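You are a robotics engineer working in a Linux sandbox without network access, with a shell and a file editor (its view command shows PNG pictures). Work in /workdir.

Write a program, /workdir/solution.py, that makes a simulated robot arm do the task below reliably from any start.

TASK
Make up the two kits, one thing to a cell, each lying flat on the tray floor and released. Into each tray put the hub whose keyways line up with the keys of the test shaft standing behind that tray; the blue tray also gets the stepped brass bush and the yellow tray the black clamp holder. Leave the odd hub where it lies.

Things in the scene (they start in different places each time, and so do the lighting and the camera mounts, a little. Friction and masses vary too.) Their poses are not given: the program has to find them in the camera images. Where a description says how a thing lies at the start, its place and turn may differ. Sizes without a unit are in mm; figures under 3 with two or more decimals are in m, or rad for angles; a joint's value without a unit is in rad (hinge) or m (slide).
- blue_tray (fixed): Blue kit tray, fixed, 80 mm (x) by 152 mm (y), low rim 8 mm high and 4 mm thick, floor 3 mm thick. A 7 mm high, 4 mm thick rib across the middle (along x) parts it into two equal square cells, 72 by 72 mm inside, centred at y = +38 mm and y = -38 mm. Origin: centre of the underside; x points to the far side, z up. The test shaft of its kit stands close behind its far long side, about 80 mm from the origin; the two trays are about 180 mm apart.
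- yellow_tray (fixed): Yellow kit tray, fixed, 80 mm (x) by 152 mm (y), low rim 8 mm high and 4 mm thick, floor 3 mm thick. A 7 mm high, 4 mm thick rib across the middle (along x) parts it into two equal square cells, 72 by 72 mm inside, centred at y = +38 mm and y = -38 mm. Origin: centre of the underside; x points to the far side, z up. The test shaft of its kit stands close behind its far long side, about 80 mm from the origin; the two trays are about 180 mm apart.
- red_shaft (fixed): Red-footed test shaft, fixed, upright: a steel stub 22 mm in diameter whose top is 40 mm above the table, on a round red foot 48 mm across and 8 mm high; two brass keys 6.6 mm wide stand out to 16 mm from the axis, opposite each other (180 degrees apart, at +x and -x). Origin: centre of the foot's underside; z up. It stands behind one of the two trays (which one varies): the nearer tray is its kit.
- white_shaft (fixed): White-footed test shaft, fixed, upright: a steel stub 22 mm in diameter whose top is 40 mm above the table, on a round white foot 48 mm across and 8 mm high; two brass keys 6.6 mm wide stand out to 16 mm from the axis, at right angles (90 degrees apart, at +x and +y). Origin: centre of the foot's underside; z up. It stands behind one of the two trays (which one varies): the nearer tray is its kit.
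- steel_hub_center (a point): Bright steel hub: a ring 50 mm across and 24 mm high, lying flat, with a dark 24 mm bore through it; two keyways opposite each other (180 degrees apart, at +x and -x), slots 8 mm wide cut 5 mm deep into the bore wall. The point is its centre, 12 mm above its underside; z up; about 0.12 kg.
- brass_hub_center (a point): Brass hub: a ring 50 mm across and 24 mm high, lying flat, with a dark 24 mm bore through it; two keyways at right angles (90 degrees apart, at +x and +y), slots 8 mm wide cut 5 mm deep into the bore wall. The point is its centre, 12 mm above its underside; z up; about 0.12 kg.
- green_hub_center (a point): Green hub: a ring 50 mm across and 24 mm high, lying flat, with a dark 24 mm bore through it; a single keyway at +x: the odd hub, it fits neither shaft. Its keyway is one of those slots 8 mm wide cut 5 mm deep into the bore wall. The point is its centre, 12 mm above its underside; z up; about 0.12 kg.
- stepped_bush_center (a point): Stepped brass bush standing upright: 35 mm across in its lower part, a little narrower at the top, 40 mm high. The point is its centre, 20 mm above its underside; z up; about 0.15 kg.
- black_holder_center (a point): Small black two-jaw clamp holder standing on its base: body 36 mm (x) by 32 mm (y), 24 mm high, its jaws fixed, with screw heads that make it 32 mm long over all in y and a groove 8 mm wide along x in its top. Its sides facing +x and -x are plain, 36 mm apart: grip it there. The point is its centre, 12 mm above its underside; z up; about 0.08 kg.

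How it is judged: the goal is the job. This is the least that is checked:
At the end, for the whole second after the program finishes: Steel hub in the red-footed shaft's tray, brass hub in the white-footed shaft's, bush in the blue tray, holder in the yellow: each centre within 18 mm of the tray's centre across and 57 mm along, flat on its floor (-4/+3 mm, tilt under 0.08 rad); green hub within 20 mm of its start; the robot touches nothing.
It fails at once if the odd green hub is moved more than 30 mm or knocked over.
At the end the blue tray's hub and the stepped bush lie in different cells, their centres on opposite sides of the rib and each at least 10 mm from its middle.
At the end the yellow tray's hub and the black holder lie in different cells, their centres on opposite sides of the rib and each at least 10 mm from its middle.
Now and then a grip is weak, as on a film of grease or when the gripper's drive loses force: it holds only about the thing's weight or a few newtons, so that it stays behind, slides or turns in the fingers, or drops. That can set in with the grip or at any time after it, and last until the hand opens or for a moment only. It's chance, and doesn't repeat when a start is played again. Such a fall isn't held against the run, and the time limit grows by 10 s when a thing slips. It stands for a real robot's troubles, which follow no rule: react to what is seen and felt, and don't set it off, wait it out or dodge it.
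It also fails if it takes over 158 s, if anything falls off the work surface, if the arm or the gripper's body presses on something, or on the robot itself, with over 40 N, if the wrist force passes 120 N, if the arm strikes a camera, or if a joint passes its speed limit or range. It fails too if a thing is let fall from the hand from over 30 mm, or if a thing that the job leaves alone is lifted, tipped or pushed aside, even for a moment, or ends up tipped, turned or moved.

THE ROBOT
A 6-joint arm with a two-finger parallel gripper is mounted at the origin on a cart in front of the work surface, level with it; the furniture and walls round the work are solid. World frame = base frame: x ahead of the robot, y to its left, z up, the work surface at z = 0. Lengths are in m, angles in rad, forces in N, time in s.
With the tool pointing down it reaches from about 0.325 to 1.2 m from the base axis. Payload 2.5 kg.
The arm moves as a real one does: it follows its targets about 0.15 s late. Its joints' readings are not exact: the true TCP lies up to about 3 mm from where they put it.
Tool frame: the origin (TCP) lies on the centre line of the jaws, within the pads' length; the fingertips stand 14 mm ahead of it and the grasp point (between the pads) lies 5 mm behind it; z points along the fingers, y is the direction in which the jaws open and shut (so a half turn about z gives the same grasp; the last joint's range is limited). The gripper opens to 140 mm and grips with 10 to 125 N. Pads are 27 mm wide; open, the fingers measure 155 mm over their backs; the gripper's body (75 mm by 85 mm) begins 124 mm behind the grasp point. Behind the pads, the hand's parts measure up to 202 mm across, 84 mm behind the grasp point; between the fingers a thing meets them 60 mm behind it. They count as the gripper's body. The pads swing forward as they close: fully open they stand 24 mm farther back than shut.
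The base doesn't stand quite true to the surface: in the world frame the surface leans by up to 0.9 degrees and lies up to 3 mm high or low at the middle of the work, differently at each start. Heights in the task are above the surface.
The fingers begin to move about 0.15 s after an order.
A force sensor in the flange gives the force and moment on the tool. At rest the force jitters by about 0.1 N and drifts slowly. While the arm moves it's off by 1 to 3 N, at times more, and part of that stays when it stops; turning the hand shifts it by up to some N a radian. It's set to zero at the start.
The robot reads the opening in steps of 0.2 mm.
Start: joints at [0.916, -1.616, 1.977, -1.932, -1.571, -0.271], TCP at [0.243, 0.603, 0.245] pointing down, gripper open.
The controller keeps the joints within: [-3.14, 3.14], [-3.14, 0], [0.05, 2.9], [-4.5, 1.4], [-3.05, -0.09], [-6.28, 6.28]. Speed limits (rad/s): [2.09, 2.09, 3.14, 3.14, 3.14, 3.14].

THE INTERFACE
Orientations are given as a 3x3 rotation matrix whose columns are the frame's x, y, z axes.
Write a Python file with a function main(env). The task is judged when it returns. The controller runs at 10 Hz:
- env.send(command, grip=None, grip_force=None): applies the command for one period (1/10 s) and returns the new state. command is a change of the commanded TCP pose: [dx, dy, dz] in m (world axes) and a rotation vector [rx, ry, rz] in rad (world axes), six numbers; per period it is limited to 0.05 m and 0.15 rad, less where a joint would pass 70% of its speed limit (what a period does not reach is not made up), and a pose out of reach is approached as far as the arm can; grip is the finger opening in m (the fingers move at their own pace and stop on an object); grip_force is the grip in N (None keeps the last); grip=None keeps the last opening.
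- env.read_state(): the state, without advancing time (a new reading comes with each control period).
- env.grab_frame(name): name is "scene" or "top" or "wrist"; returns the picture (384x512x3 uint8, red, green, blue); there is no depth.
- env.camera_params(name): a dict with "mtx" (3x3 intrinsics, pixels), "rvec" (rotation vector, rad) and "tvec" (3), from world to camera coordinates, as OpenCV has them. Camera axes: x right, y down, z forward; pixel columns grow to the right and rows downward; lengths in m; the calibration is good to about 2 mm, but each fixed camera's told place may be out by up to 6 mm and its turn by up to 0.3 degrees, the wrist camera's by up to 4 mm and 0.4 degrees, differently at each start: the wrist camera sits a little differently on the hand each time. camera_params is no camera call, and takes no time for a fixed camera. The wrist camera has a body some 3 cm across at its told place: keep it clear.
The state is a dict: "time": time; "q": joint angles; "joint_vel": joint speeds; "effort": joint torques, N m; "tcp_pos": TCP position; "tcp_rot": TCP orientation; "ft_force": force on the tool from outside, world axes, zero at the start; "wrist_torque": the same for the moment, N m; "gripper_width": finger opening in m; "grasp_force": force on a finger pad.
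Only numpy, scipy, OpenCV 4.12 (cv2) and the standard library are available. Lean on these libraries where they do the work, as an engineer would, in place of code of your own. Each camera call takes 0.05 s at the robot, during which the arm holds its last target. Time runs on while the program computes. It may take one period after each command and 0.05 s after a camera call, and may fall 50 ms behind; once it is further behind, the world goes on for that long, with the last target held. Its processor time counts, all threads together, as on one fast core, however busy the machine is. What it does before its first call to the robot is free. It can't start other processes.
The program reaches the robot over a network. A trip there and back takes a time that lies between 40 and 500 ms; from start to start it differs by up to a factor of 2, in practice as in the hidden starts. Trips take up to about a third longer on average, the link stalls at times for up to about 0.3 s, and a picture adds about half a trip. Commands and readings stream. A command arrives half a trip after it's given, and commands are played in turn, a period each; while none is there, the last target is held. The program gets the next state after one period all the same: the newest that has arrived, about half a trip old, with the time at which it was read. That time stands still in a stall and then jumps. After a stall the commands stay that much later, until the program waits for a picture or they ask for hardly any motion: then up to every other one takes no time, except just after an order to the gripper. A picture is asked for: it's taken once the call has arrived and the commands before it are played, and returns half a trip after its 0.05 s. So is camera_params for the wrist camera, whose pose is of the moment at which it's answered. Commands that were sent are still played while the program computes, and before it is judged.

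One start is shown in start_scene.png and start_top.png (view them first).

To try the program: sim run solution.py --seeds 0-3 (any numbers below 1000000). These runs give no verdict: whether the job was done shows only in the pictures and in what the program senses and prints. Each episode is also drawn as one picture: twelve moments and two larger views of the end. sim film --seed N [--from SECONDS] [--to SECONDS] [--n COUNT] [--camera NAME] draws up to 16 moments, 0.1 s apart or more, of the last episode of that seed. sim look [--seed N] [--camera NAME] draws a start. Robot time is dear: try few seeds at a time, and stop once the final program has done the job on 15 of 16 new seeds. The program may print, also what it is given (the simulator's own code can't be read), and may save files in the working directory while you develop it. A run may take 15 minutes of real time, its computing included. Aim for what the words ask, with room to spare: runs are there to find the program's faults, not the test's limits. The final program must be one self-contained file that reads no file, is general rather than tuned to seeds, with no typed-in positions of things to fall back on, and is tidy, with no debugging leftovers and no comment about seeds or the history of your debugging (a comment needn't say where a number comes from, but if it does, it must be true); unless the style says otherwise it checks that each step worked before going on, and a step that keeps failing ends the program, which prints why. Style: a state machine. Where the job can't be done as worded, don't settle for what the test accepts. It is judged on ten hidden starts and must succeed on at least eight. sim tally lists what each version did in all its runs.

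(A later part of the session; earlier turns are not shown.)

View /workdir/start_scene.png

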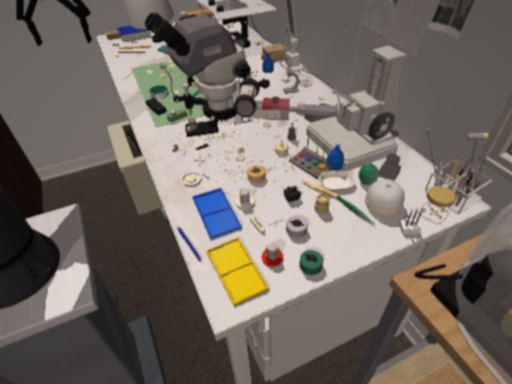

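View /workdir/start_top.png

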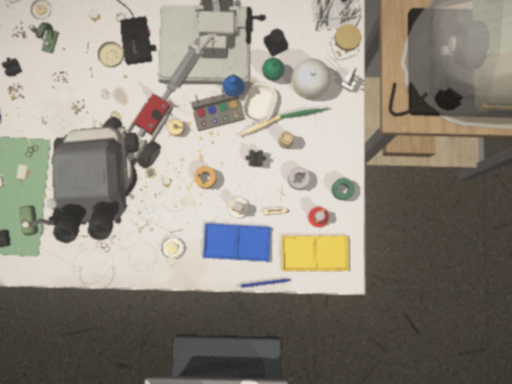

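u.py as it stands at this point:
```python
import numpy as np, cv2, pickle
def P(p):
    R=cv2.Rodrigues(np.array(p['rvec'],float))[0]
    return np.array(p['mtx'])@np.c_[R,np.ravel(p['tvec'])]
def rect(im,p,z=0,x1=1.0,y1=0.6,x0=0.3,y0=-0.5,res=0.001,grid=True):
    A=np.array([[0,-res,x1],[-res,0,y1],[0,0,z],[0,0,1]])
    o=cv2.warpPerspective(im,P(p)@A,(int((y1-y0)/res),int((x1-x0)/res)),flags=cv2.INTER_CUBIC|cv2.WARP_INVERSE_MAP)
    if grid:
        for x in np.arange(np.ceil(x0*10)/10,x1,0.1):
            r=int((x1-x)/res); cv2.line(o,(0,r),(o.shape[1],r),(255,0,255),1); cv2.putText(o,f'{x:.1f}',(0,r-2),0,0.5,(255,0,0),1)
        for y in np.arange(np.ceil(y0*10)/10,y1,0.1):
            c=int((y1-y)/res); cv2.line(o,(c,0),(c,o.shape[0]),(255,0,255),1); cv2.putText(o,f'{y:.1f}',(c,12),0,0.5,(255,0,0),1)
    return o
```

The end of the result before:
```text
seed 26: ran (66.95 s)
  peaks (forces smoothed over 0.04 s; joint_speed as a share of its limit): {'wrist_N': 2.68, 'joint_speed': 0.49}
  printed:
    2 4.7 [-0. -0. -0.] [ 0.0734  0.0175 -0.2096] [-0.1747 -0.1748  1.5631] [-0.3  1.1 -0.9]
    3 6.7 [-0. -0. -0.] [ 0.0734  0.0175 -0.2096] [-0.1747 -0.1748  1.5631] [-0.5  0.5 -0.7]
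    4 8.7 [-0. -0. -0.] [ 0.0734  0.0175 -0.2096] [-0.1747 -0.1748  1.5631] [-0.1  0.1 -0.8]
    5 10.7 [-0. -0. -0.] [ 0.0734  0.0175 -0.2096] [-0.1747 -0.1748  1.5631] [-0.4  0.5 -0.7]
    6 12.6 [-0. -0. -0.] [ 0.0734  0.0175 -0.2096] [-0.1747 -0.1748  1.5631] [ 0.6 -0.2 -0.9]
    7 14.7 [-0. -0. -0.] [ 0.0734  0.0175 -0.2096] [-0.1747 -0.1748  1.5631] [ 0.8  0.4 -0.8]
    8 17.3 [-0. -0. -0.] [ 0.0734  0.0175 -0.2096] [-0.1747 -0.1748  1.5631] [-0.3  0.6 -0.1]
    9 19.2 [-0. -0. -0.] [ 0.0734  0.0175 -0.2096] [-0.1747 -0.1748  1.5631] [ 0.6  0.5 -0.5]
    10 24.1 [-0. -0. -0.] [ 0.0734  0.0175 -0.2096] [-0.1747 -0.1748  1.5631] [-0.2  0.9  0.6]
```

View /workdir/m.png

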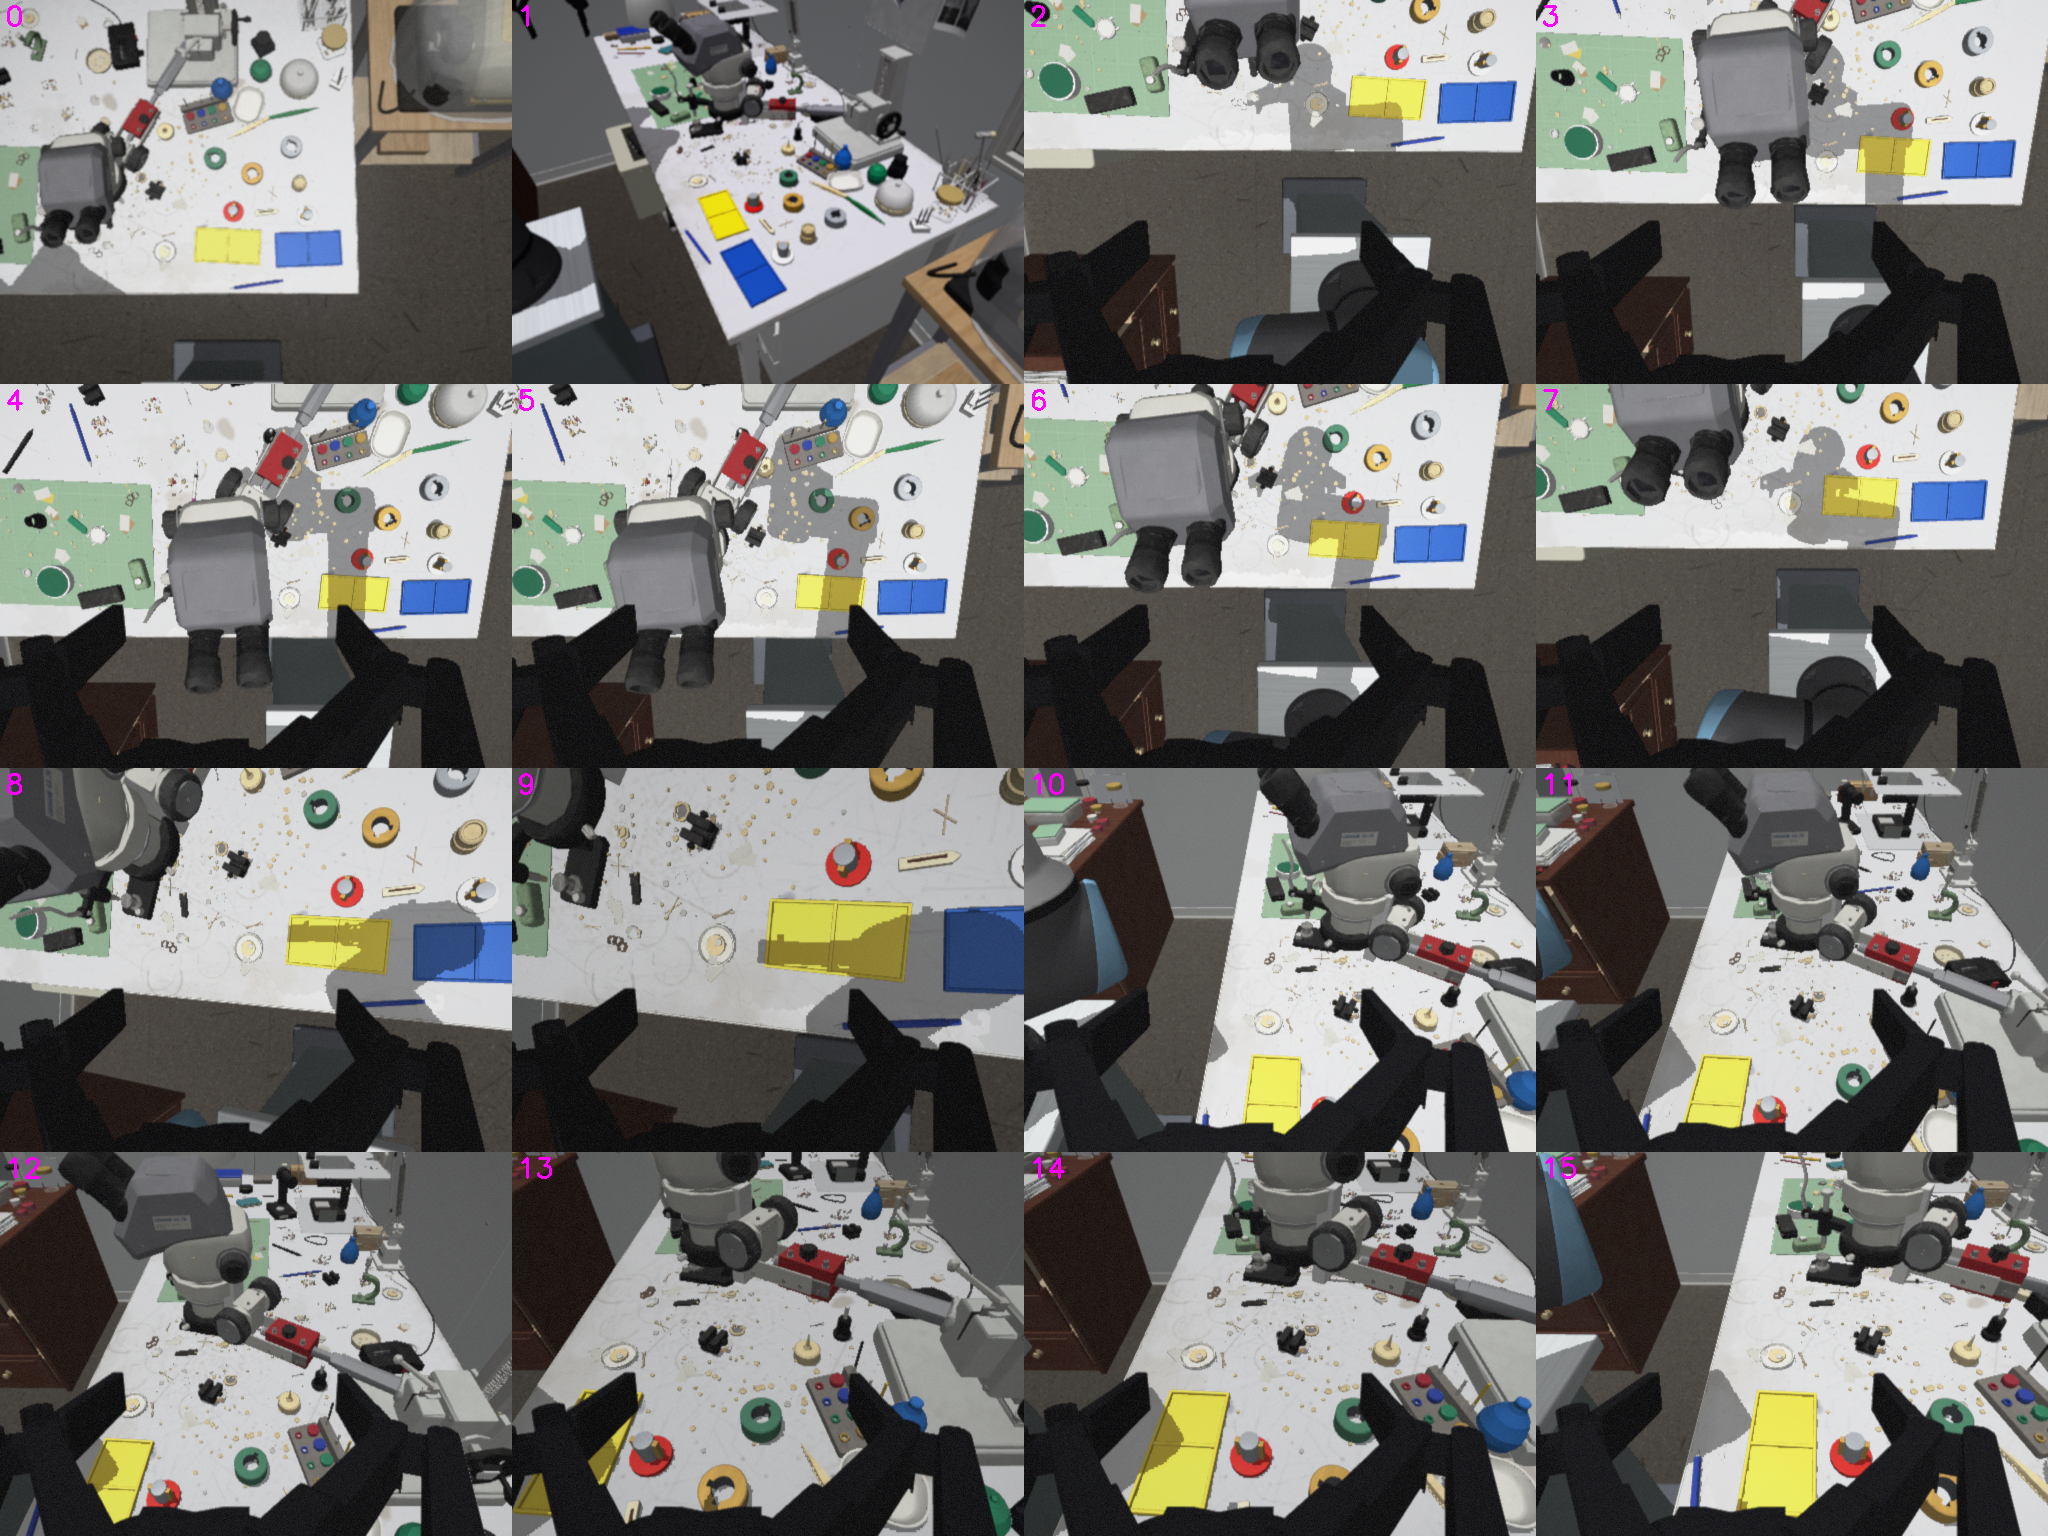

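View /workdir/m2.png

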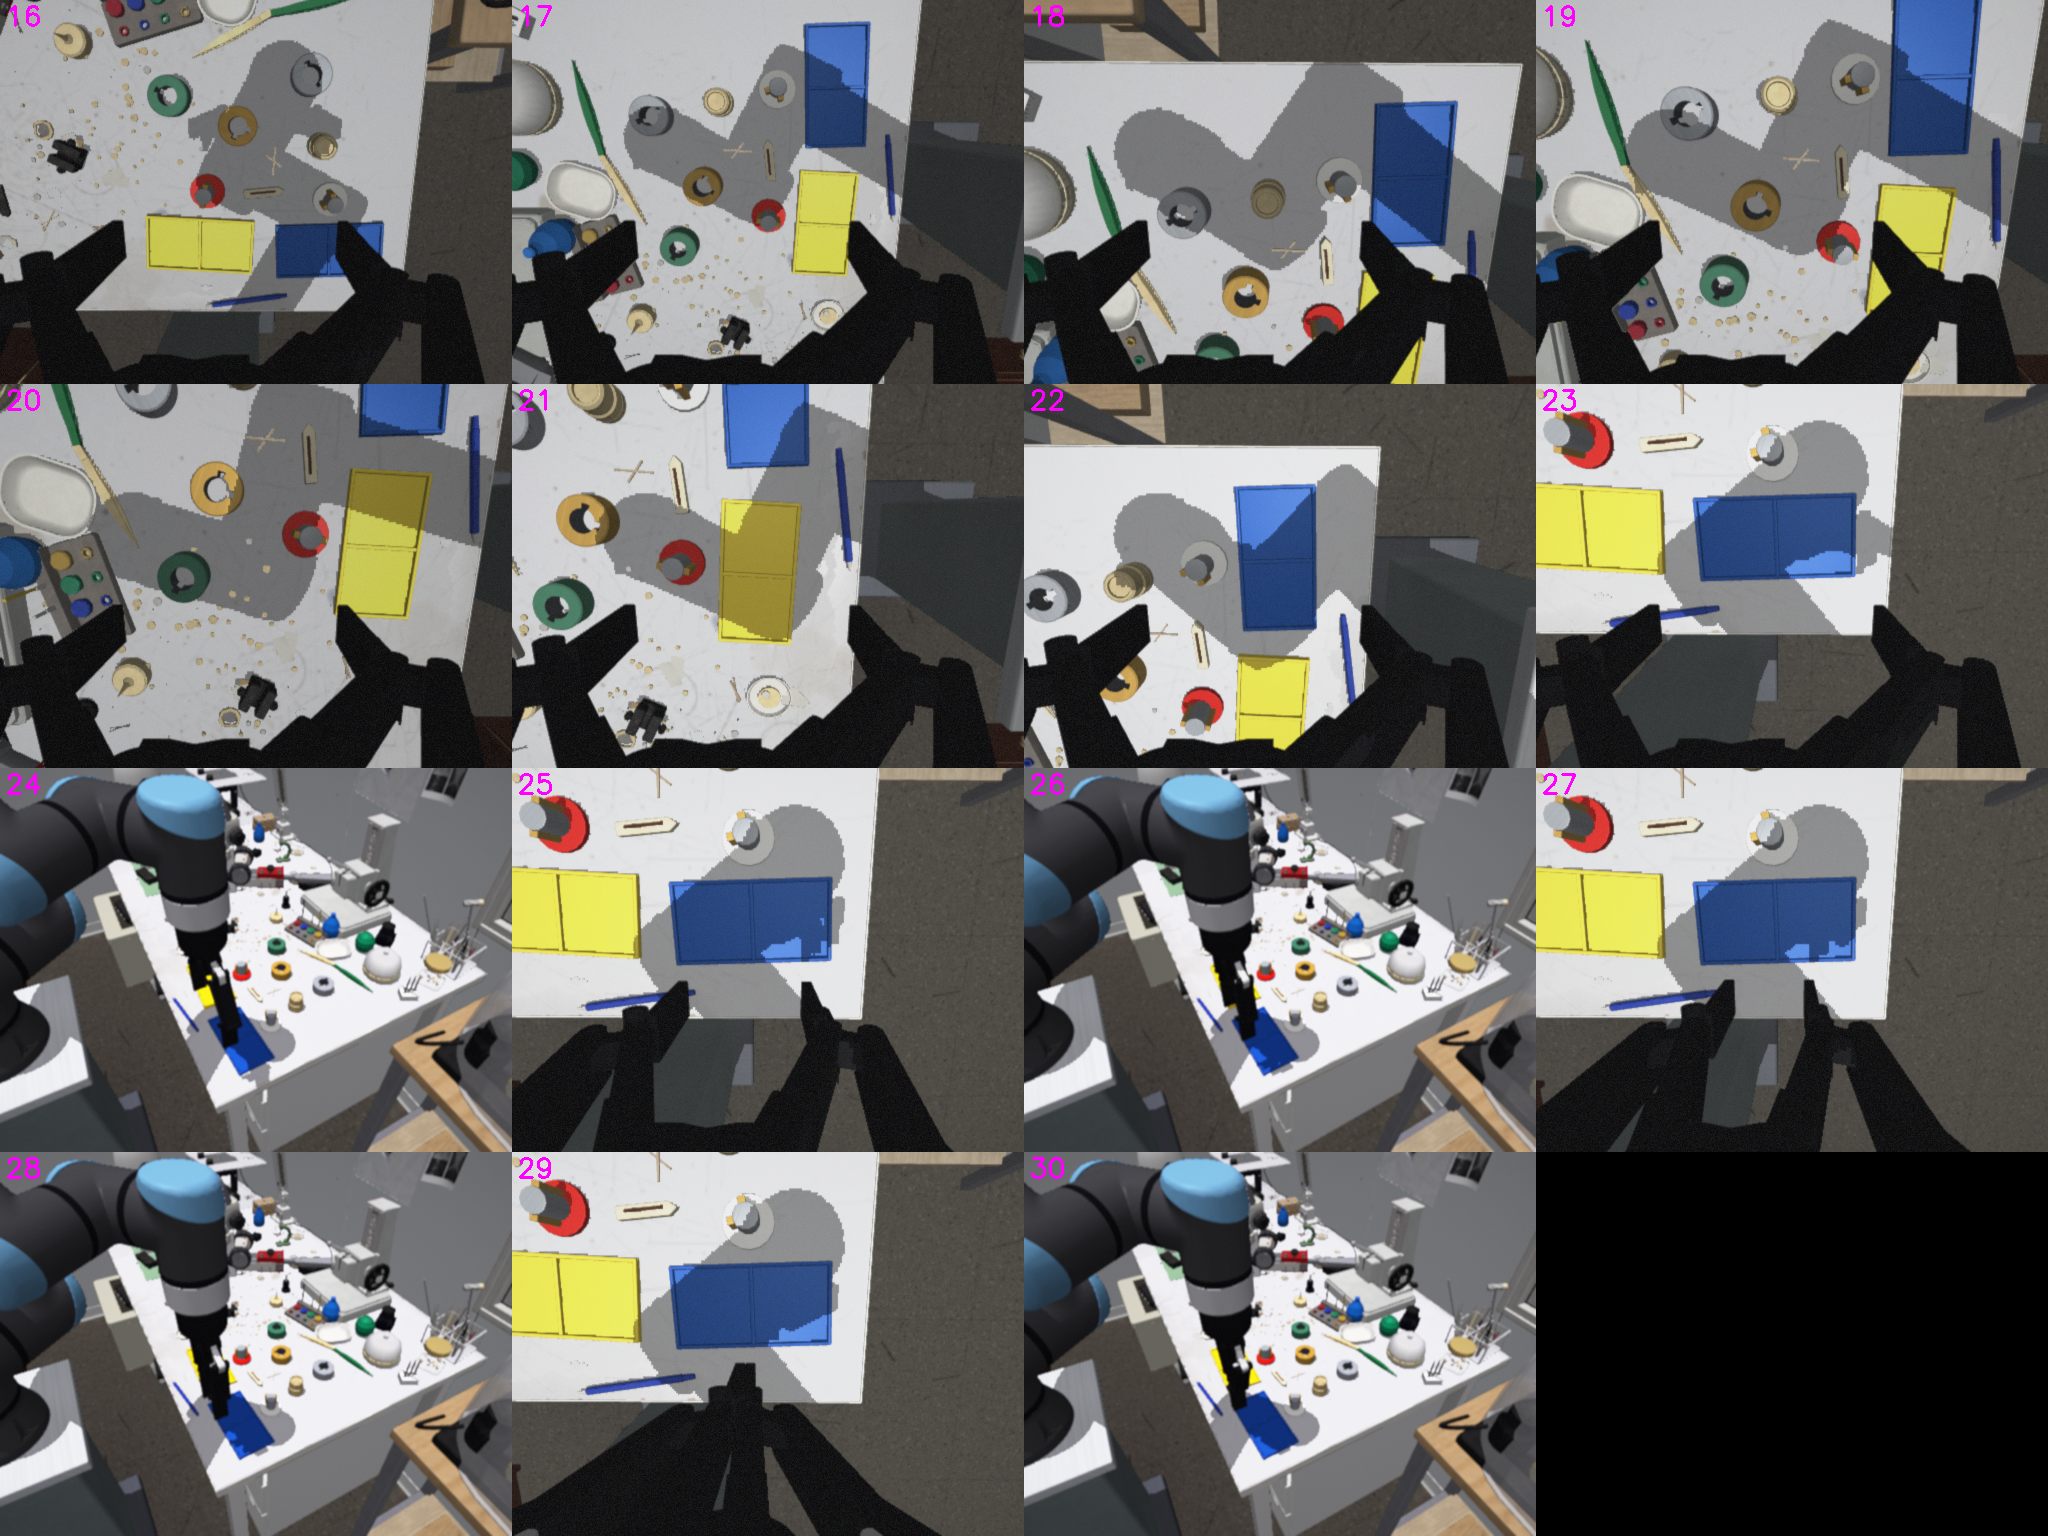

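```bash
cd /workdir; cat > rec.py <<'E'
from u import *
log,sh=pickle.load(open('d/p1.pkl','rb'))
print(sh[2][2]['mtx'],sh[0][2])
def crop(i,X,r=45,f=5):
    u=P(sh[i][2])@np.r_[X,1];u=u[:2]/u[2]
    return cv2.resize(cv2.getRectSubPix(sh[i][1],(2*r,2*r),tuple(u)),None,fx=f,fy=f,interpolation=cv2.INTER_CUBIC)
h=(0.6,0.115,0.012);b=(0.6,-0.21,0.02);s=(0.68,-0.19,0.012)
cv2.imwrite('m2.png',np.vstack([np.hstack([crop(i,h) for i in (9,14,16,20)]),np.hstack([crop(i,b) for i in (16,18,19,22)]),np.hstack([crop(i,s) for i in (16,17,18,19)])])[...,::-1])
# plane sweep
def sweep(ref,others,dmin,dmax):
    im=sh[ref][1].astype(np.float32);p=sh[ref][2];K=p['mtx'];R=cv2.Rodrigues(p['rvec'])[0];c=-R.T@p['tvec']
    ds=1/np.linspace(1/dmin,1/dmax,260);best=[]
    Ki=R.T@np.linalg.inv(K)
    def feat(a):
        a=np.log(a.astype(np.float32)+12);return a-a.mean(2,keepdims=True)*0
    f0=feat(im);fo=[feat(sh[o][1]) for o in others]
    for d in ds:
        M=np.vstack([d*Ki+np.outer(c,[0,0,1]),[0,0,1]])
        cs=[]
        for o,f in zip(others,fo):
            w=cv2.warpPerspective(f,P(sh[o][2])@M,(512,384),flags=cv2.INTER_LINEAR|cv2.WARP_INVERSE_MAP,borderValue=(9,9,9))
            e=(w-f0).mean(2); e=e-0.8*cv2.blur(e,(7,7)); cs.append(cv2.blur(np.minimum(np.abs(e),.3),(7,7)))
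        cs=np.sort(cs,0);best.append(cs[:max(2,len(others)-1)].mean(0))
    best=np.array(best);k=best.argmin(0);m=best.min(0)
    far=np.where(np.abs(np.arange(260)[:,None,None]-k)>8,best,9).min(0)
    ok=(m<0.7*far)&(im.max(2)>22)
    v,u=np.nonzero(ok);X=(Ki@np.c_[u,v,np.ones(len(u))].T*ds[k[ok]]).T+c
    return X,sh[ref][1][ok]
Xs=[sweep(11,[10,12,14],.2,1.2),sweep(14,[13,15,11],.2,1.2),sweep(5,[4,6,3],.2,.8),sweep(6,[7,5,3],.2,.8),sweep(12,[10,11,13],.2,1.2),sweep(10,[11,12,15],.2,1.2)]
X=np.vstack([a for a,b in Xs]);C=np.vstack([b for a,b in Xs])
pickle.dump((X,C),open('d/cloud.pkl','wb'))
k=(X[:,0]>.35)&(X[:,0]<.9)&(X[:,1]<.3)&(X[:,1]>-.1)&(X[:,2]>0.03)&(X[:,2]<.45);X=X[k];C=C[k]
def view(a,b,ra,rb):
    S=1500;o=np.full((int((rb[1]-rb[0])*S),int((ra[1]-ra[0])*S),3),255,np.uint8)
    for t in np.arange(-.1,.9,.05):
        c=int((t-ra[0])*S);r=int((rb[1]-t)*S);cv2.line(o,(c,0),(c,2000),(255,200,255));cv2.line(o,(0,r),(2000,r),(255,200,255))
        cv2.putText(o,f'{t:.2f}',(c,12),0,.4,(255,0,0));cv2.putText(o,f'{t:.2f}',(0,r),0,.4,(255,0,0))
    for x,c in zip(X,C): cv2.circle(o,(int((x[a]-ra[0])*S),int((rb[1]-x[b])*S)),1,tuple(int(t*.8) for t in c),-1)
    return o
A=np.hstack([view(0,2,(.35,.9),(0,.45)),view(1,2,(-.1,.3),(0,.45))]);B=view(0,1,(.35,.9),(-.1,.3))
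cv2.imwrite('m.png',np.vstack([A,np.pad(B,((0,0),(0,A.shape[1]-B.shape[1]),(0,0)))])[...,::-1])
E
python3 rec.py
```

View /workdir/m.png

View /workdir/m2.png

```text
[[317.29035346   0.         258.58159782]
 [  0.         317.29035346 192.78007534]
 [  0.           0.           1.        ]] {'mtx': array([[592.88736158,   0.        , 251.95453489],
       [  0.        , 592.88736158, 189.96710065],
       [  0.        ,   0.        ,   1.        ]]), 'rvec': array([ 2.1403231 , -2.15456231,  0.1390775 ]), 'tvec': array([-0.08376674,  0.56994934,  1.29758552])}
```

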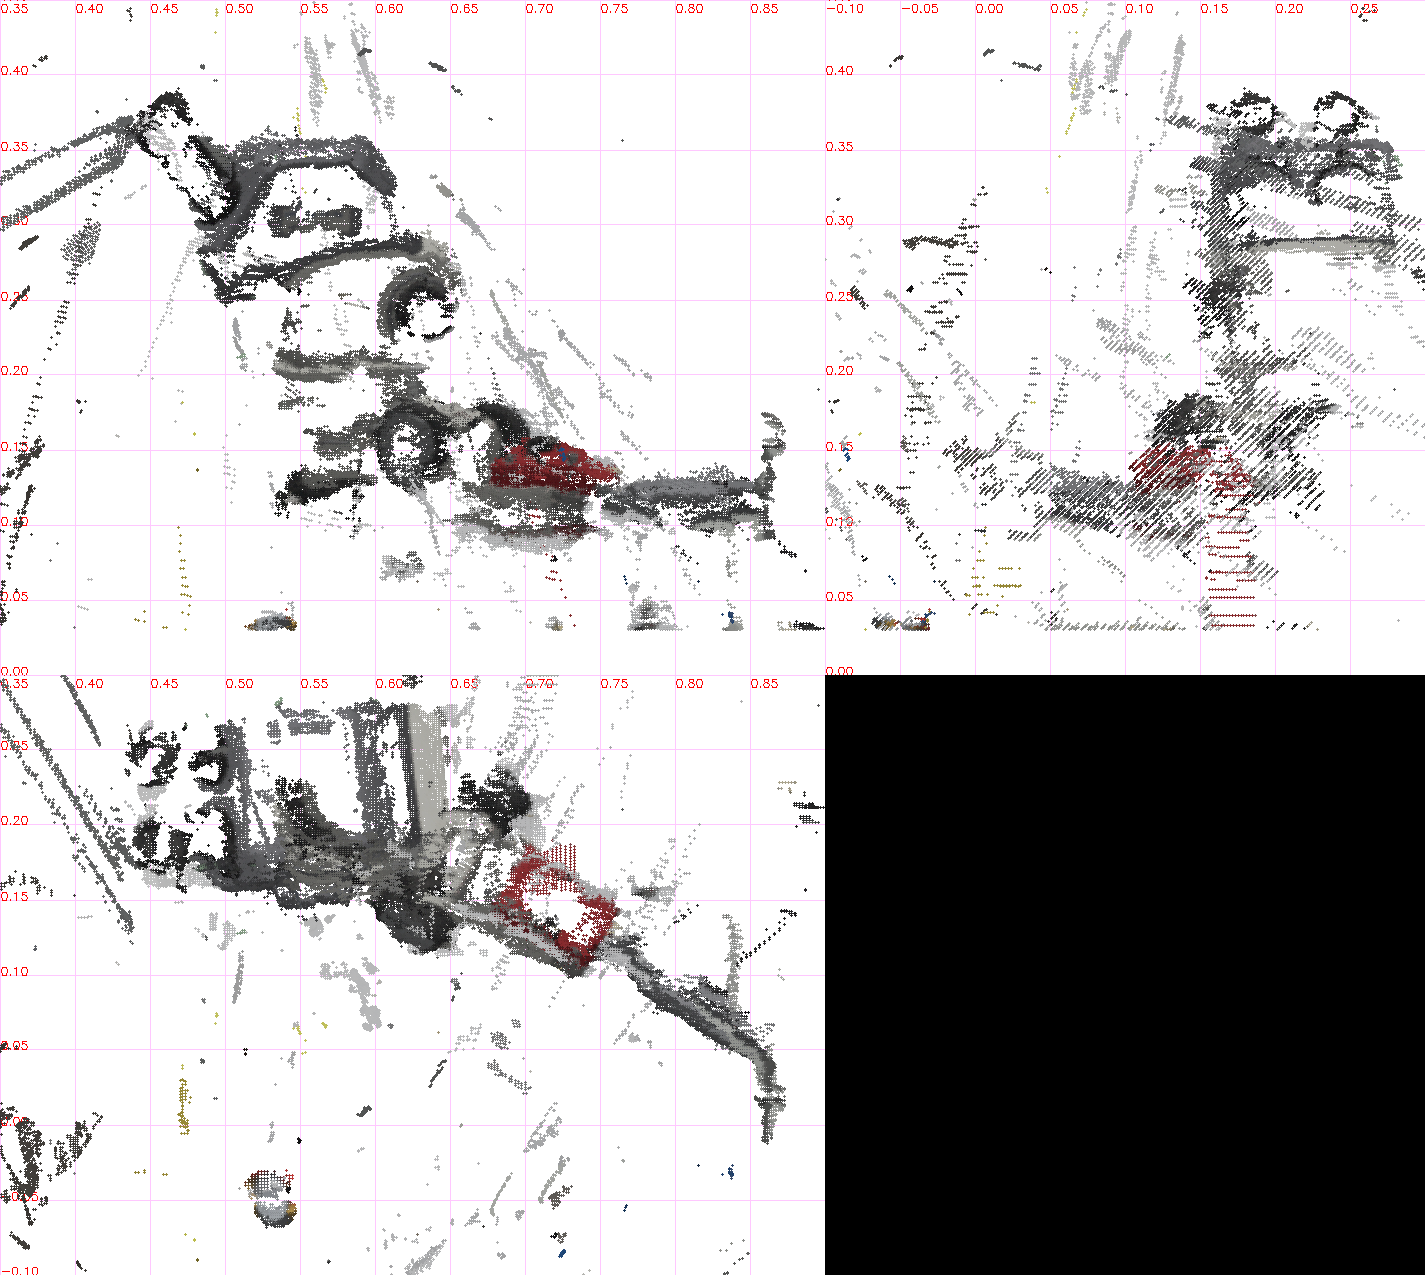

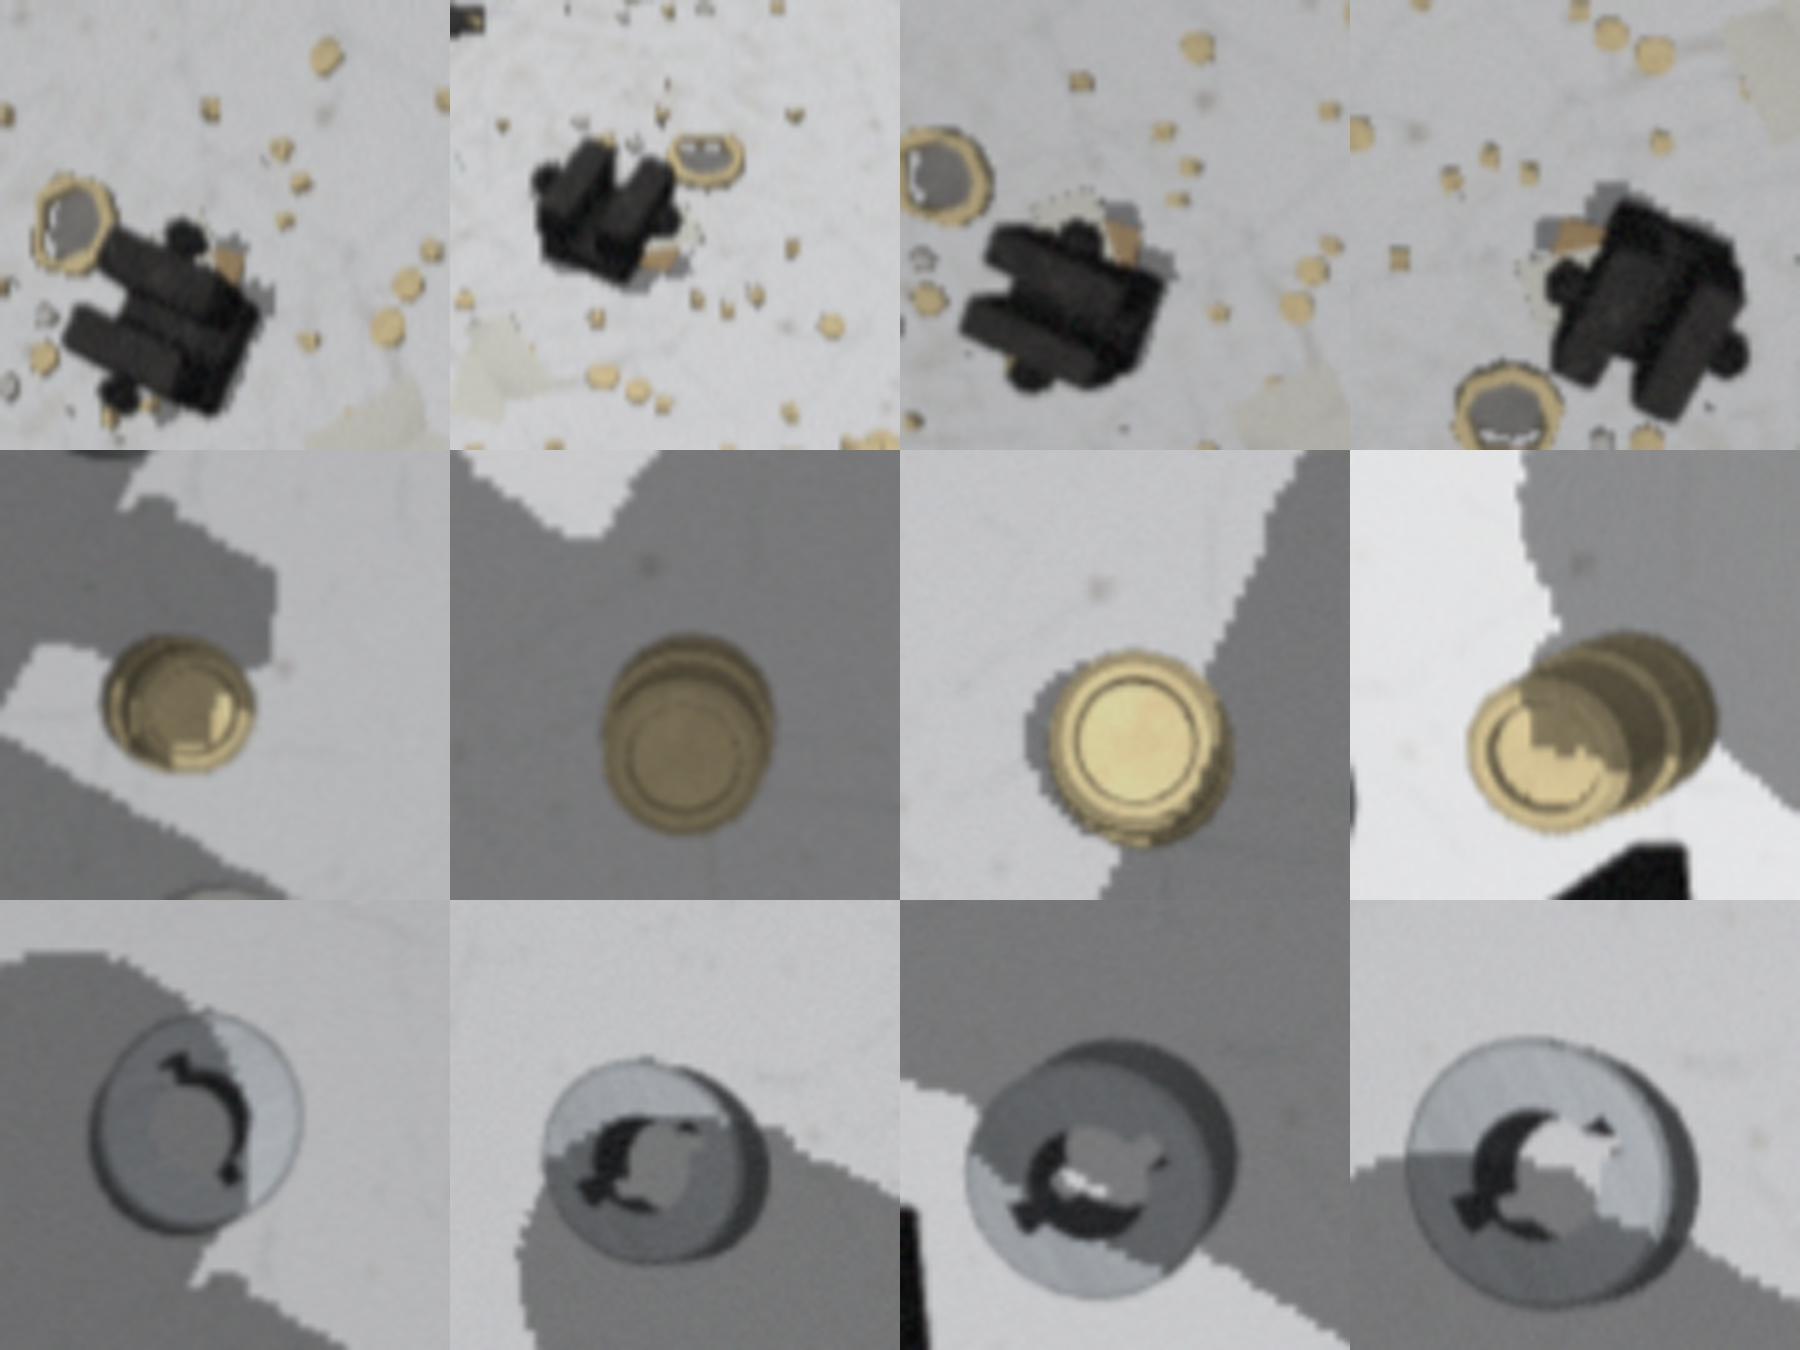

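```bash
cd /workdir; cat > t1.py <<'E'
from u import *
from scipy.optimize import least_squares, minimize
from scipy.spatial.transform import Rotation as Rot
log,sh=pickle.load(open('d/p1.pkl','rb'))
# feature bundle for a reference hand-eye
ids=[8,9,10,11,12,13,14,15,16,17,18,19,20,21,22,23]
K=sh[2][2]['mtx']
Rr=[cv2.cvtColor(rect(sh[i][1],sh[i][2],0,0.8,0.25,0.35,-0.35,grid=False),cv2.COLOR_RGB2GRAY) for i in ids]
def hp(g):
    g=np.log(g.astype(np.float32)+5);return g-np.log(cv2.medianBlur(np.exp(g).clip(0,255).astype(np.uint8),15).astype(np.float32)+1e-3)
Hs=[hp(g) for g in Rr]
ref=ids.index(16)
pts=cv2.goodFeaturesToTrack(Hs[ref],500,0.003,8).reshape(-1,2).astype(int)
obs=[]
for j,(u,v) in enumerate(pts):
    if min(u,v)<30 or u>570 or v>420: continue
    t=Hs[ref][v-9:v+10,u-9:u+10];o=[]
    for k,i in enumerate(ids):
        m=cv2.matchTemplate(Hs[k][v-21:v+22,u-21:u+22],t,cv2.TM_CCOEFF_NORMED);_,mx,_,(a,b)=cv2.minMaxLoc(m)
        if mx>.8 and 0<a<24 and 0<b<24:
            da=.5*(m[b,a-1]-m[b,a+1])/(m[b,a-1]-2*mx+m[b,a+1]);db=.5*(m[b-1,a]-m[b+1,a])/(m[b-1,a]-2*mx+m[b+1,a])
            X=[.8-(v+b-12+db)/1000,.25-(u+a-12+da)/1000,0,1];q=P(sh[i][2])@X;o.append((i,q[:2]/q[2]))
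    if len(o)>=4: obs.append(o)
print(len(obs))
J=np.array([j for j,o in enumerate(obs) for _ in o]);I=np.array([i for o in obs for i,_ in o]);U=np.array([u for o in obs for _,u in o])
Rc=np.array([cv2.Rodrigues(s[2]['rvec'])[0].T for s in sh]);Cc=np.array([-R@s[2]['tvec'] for R,s in zip(Rc,sh)])
def res(x,full=False):
    R=Rc@Rot.from_rotvec(x[:3]).as_matrix();C=Cc+Rc@x[3:]
    d=np.einsum('nij,nj->ni',R[I],np.c_[U,np.ones(len(U))]@np.linalg.inv(K).T);d/=np.linalg.norm(d,axis=1)[:,None]
    M=(np.eye(3)-d[:,:,None]*d[:,None,:])*W[:,None,None];A=np.zeros((len(obs),3,3));b=np.zeros((len(obs),3));np.add.at(A,J,M);np.add.at(b,J,np.einsum('nij,nj->ni',M,C[I]))
    X=np.linalg.solve(A,b[...,None])[...,0];q=np.einsum('nji,nj->ni',R[I],X[J]-C[I])@K.T;r=q[:,:2]/q[:,2:]-U
    return (X,r,R,C) if full else r.ravel()
W=np.ones(len(U));x=np.zeros(6)
for it in range(4):
    x=least_squares(res,x,loss='cauchy',f_scale=.3,x_scale=1e-3).x;X,r,R,C=res(x,True);W=1/(1+(r**2).sum(1)/.25)
print(x,np.median(np.abs(r)))
for i in ids: print(i,(I==i).sum(),np.median(r[I==i],0).round(2))
A=np.c_[np.ones(len(X)),X[:,0]-.55,X[:,1]+.1];pl=least_squares(lambda p:A@p-X[:,2],np.zeros(3),loss='cauchy',f_scale=.0005).x;print(pl,np.percentile(A@pl-X[:,2],[10,25,50,75,90]))
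Ps=[K@np.c_[R[i].T,-R[i].T@C[i]] for i in range(len(sh))]
pickle.dump((x,pl,Ps),open('d/cal.pkl','wb'))
def rz(i,c,z,r=.04,n=320):
    s=2*r/n;z+=pl@[1,c[0]-.55,c[1]+.1]
    return cv2.warpPerspective(sh[i][1],Ps[i]@np.array([[0,-s,c[0]+r],[-s,0,c[1]+r],[0,0,z],[0,0,1]]),(n,n),flags=cv2.INTER_CUBIC|cv2.WARP_INVERSE_MAP)
g=lambda a:((a/255.)**.5*255).astype(np.uint8)
h=(.588,.122);b=(.595,-.215)
cv2.imwrite('m.png',np.vstack([np.hstack([g(rz(i,h,.024)) for i in (9,13,14,16,20,21)]),np.hstack([g(rz(i,h,.0)) for i in (9,13,14,16,20,21)]),np.hstack([rz(i,b,.04) for i in (8,16,18,19,21,22)]),np.hstack([rz(i,b,.02) for i in (8,16,18,19,21,22)]),np.hstack([rz(i,b,.0) for i in (8,16,18,19,21,22)])])[...,::-1])
E
python3 t1.py
```

View /workdir/m.png

```text
92
[ 2.54386357e-03  4.43002033e-03 -1.64620695e-03 -7.89348309e-05
 -3.55622163e-03  1.45316258e-03] 0.1632642304330716
8 38 [0.07 0.26]
9 25 [0.08 0.07]
10 19 [ 0.04 -0.33]
11 43 [-0.09 -0.06]
12 71 [-0.11 -0.  ]
13 48 [0.16 0.13]
14 47 [0.36 0.01]
15 23 [ 0.35 -0.01]
16 92 [-0.11  0.02]
17 63 [ 0.16 -0.05]
18 10 [-0.18  0.16]
19 40 [-0.08  0.03]
20 66 [-0.13 -0.12]
21 19 [-0.15  0.01]
22 3 [0.24 0.36]
23 3 [-0.32 -0.58]
[ 0.00093456 -0.00477851 -0.01907745] [-0.01495773 -0.00656436 -0.00146507  0.00042022  0.00154084]
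```

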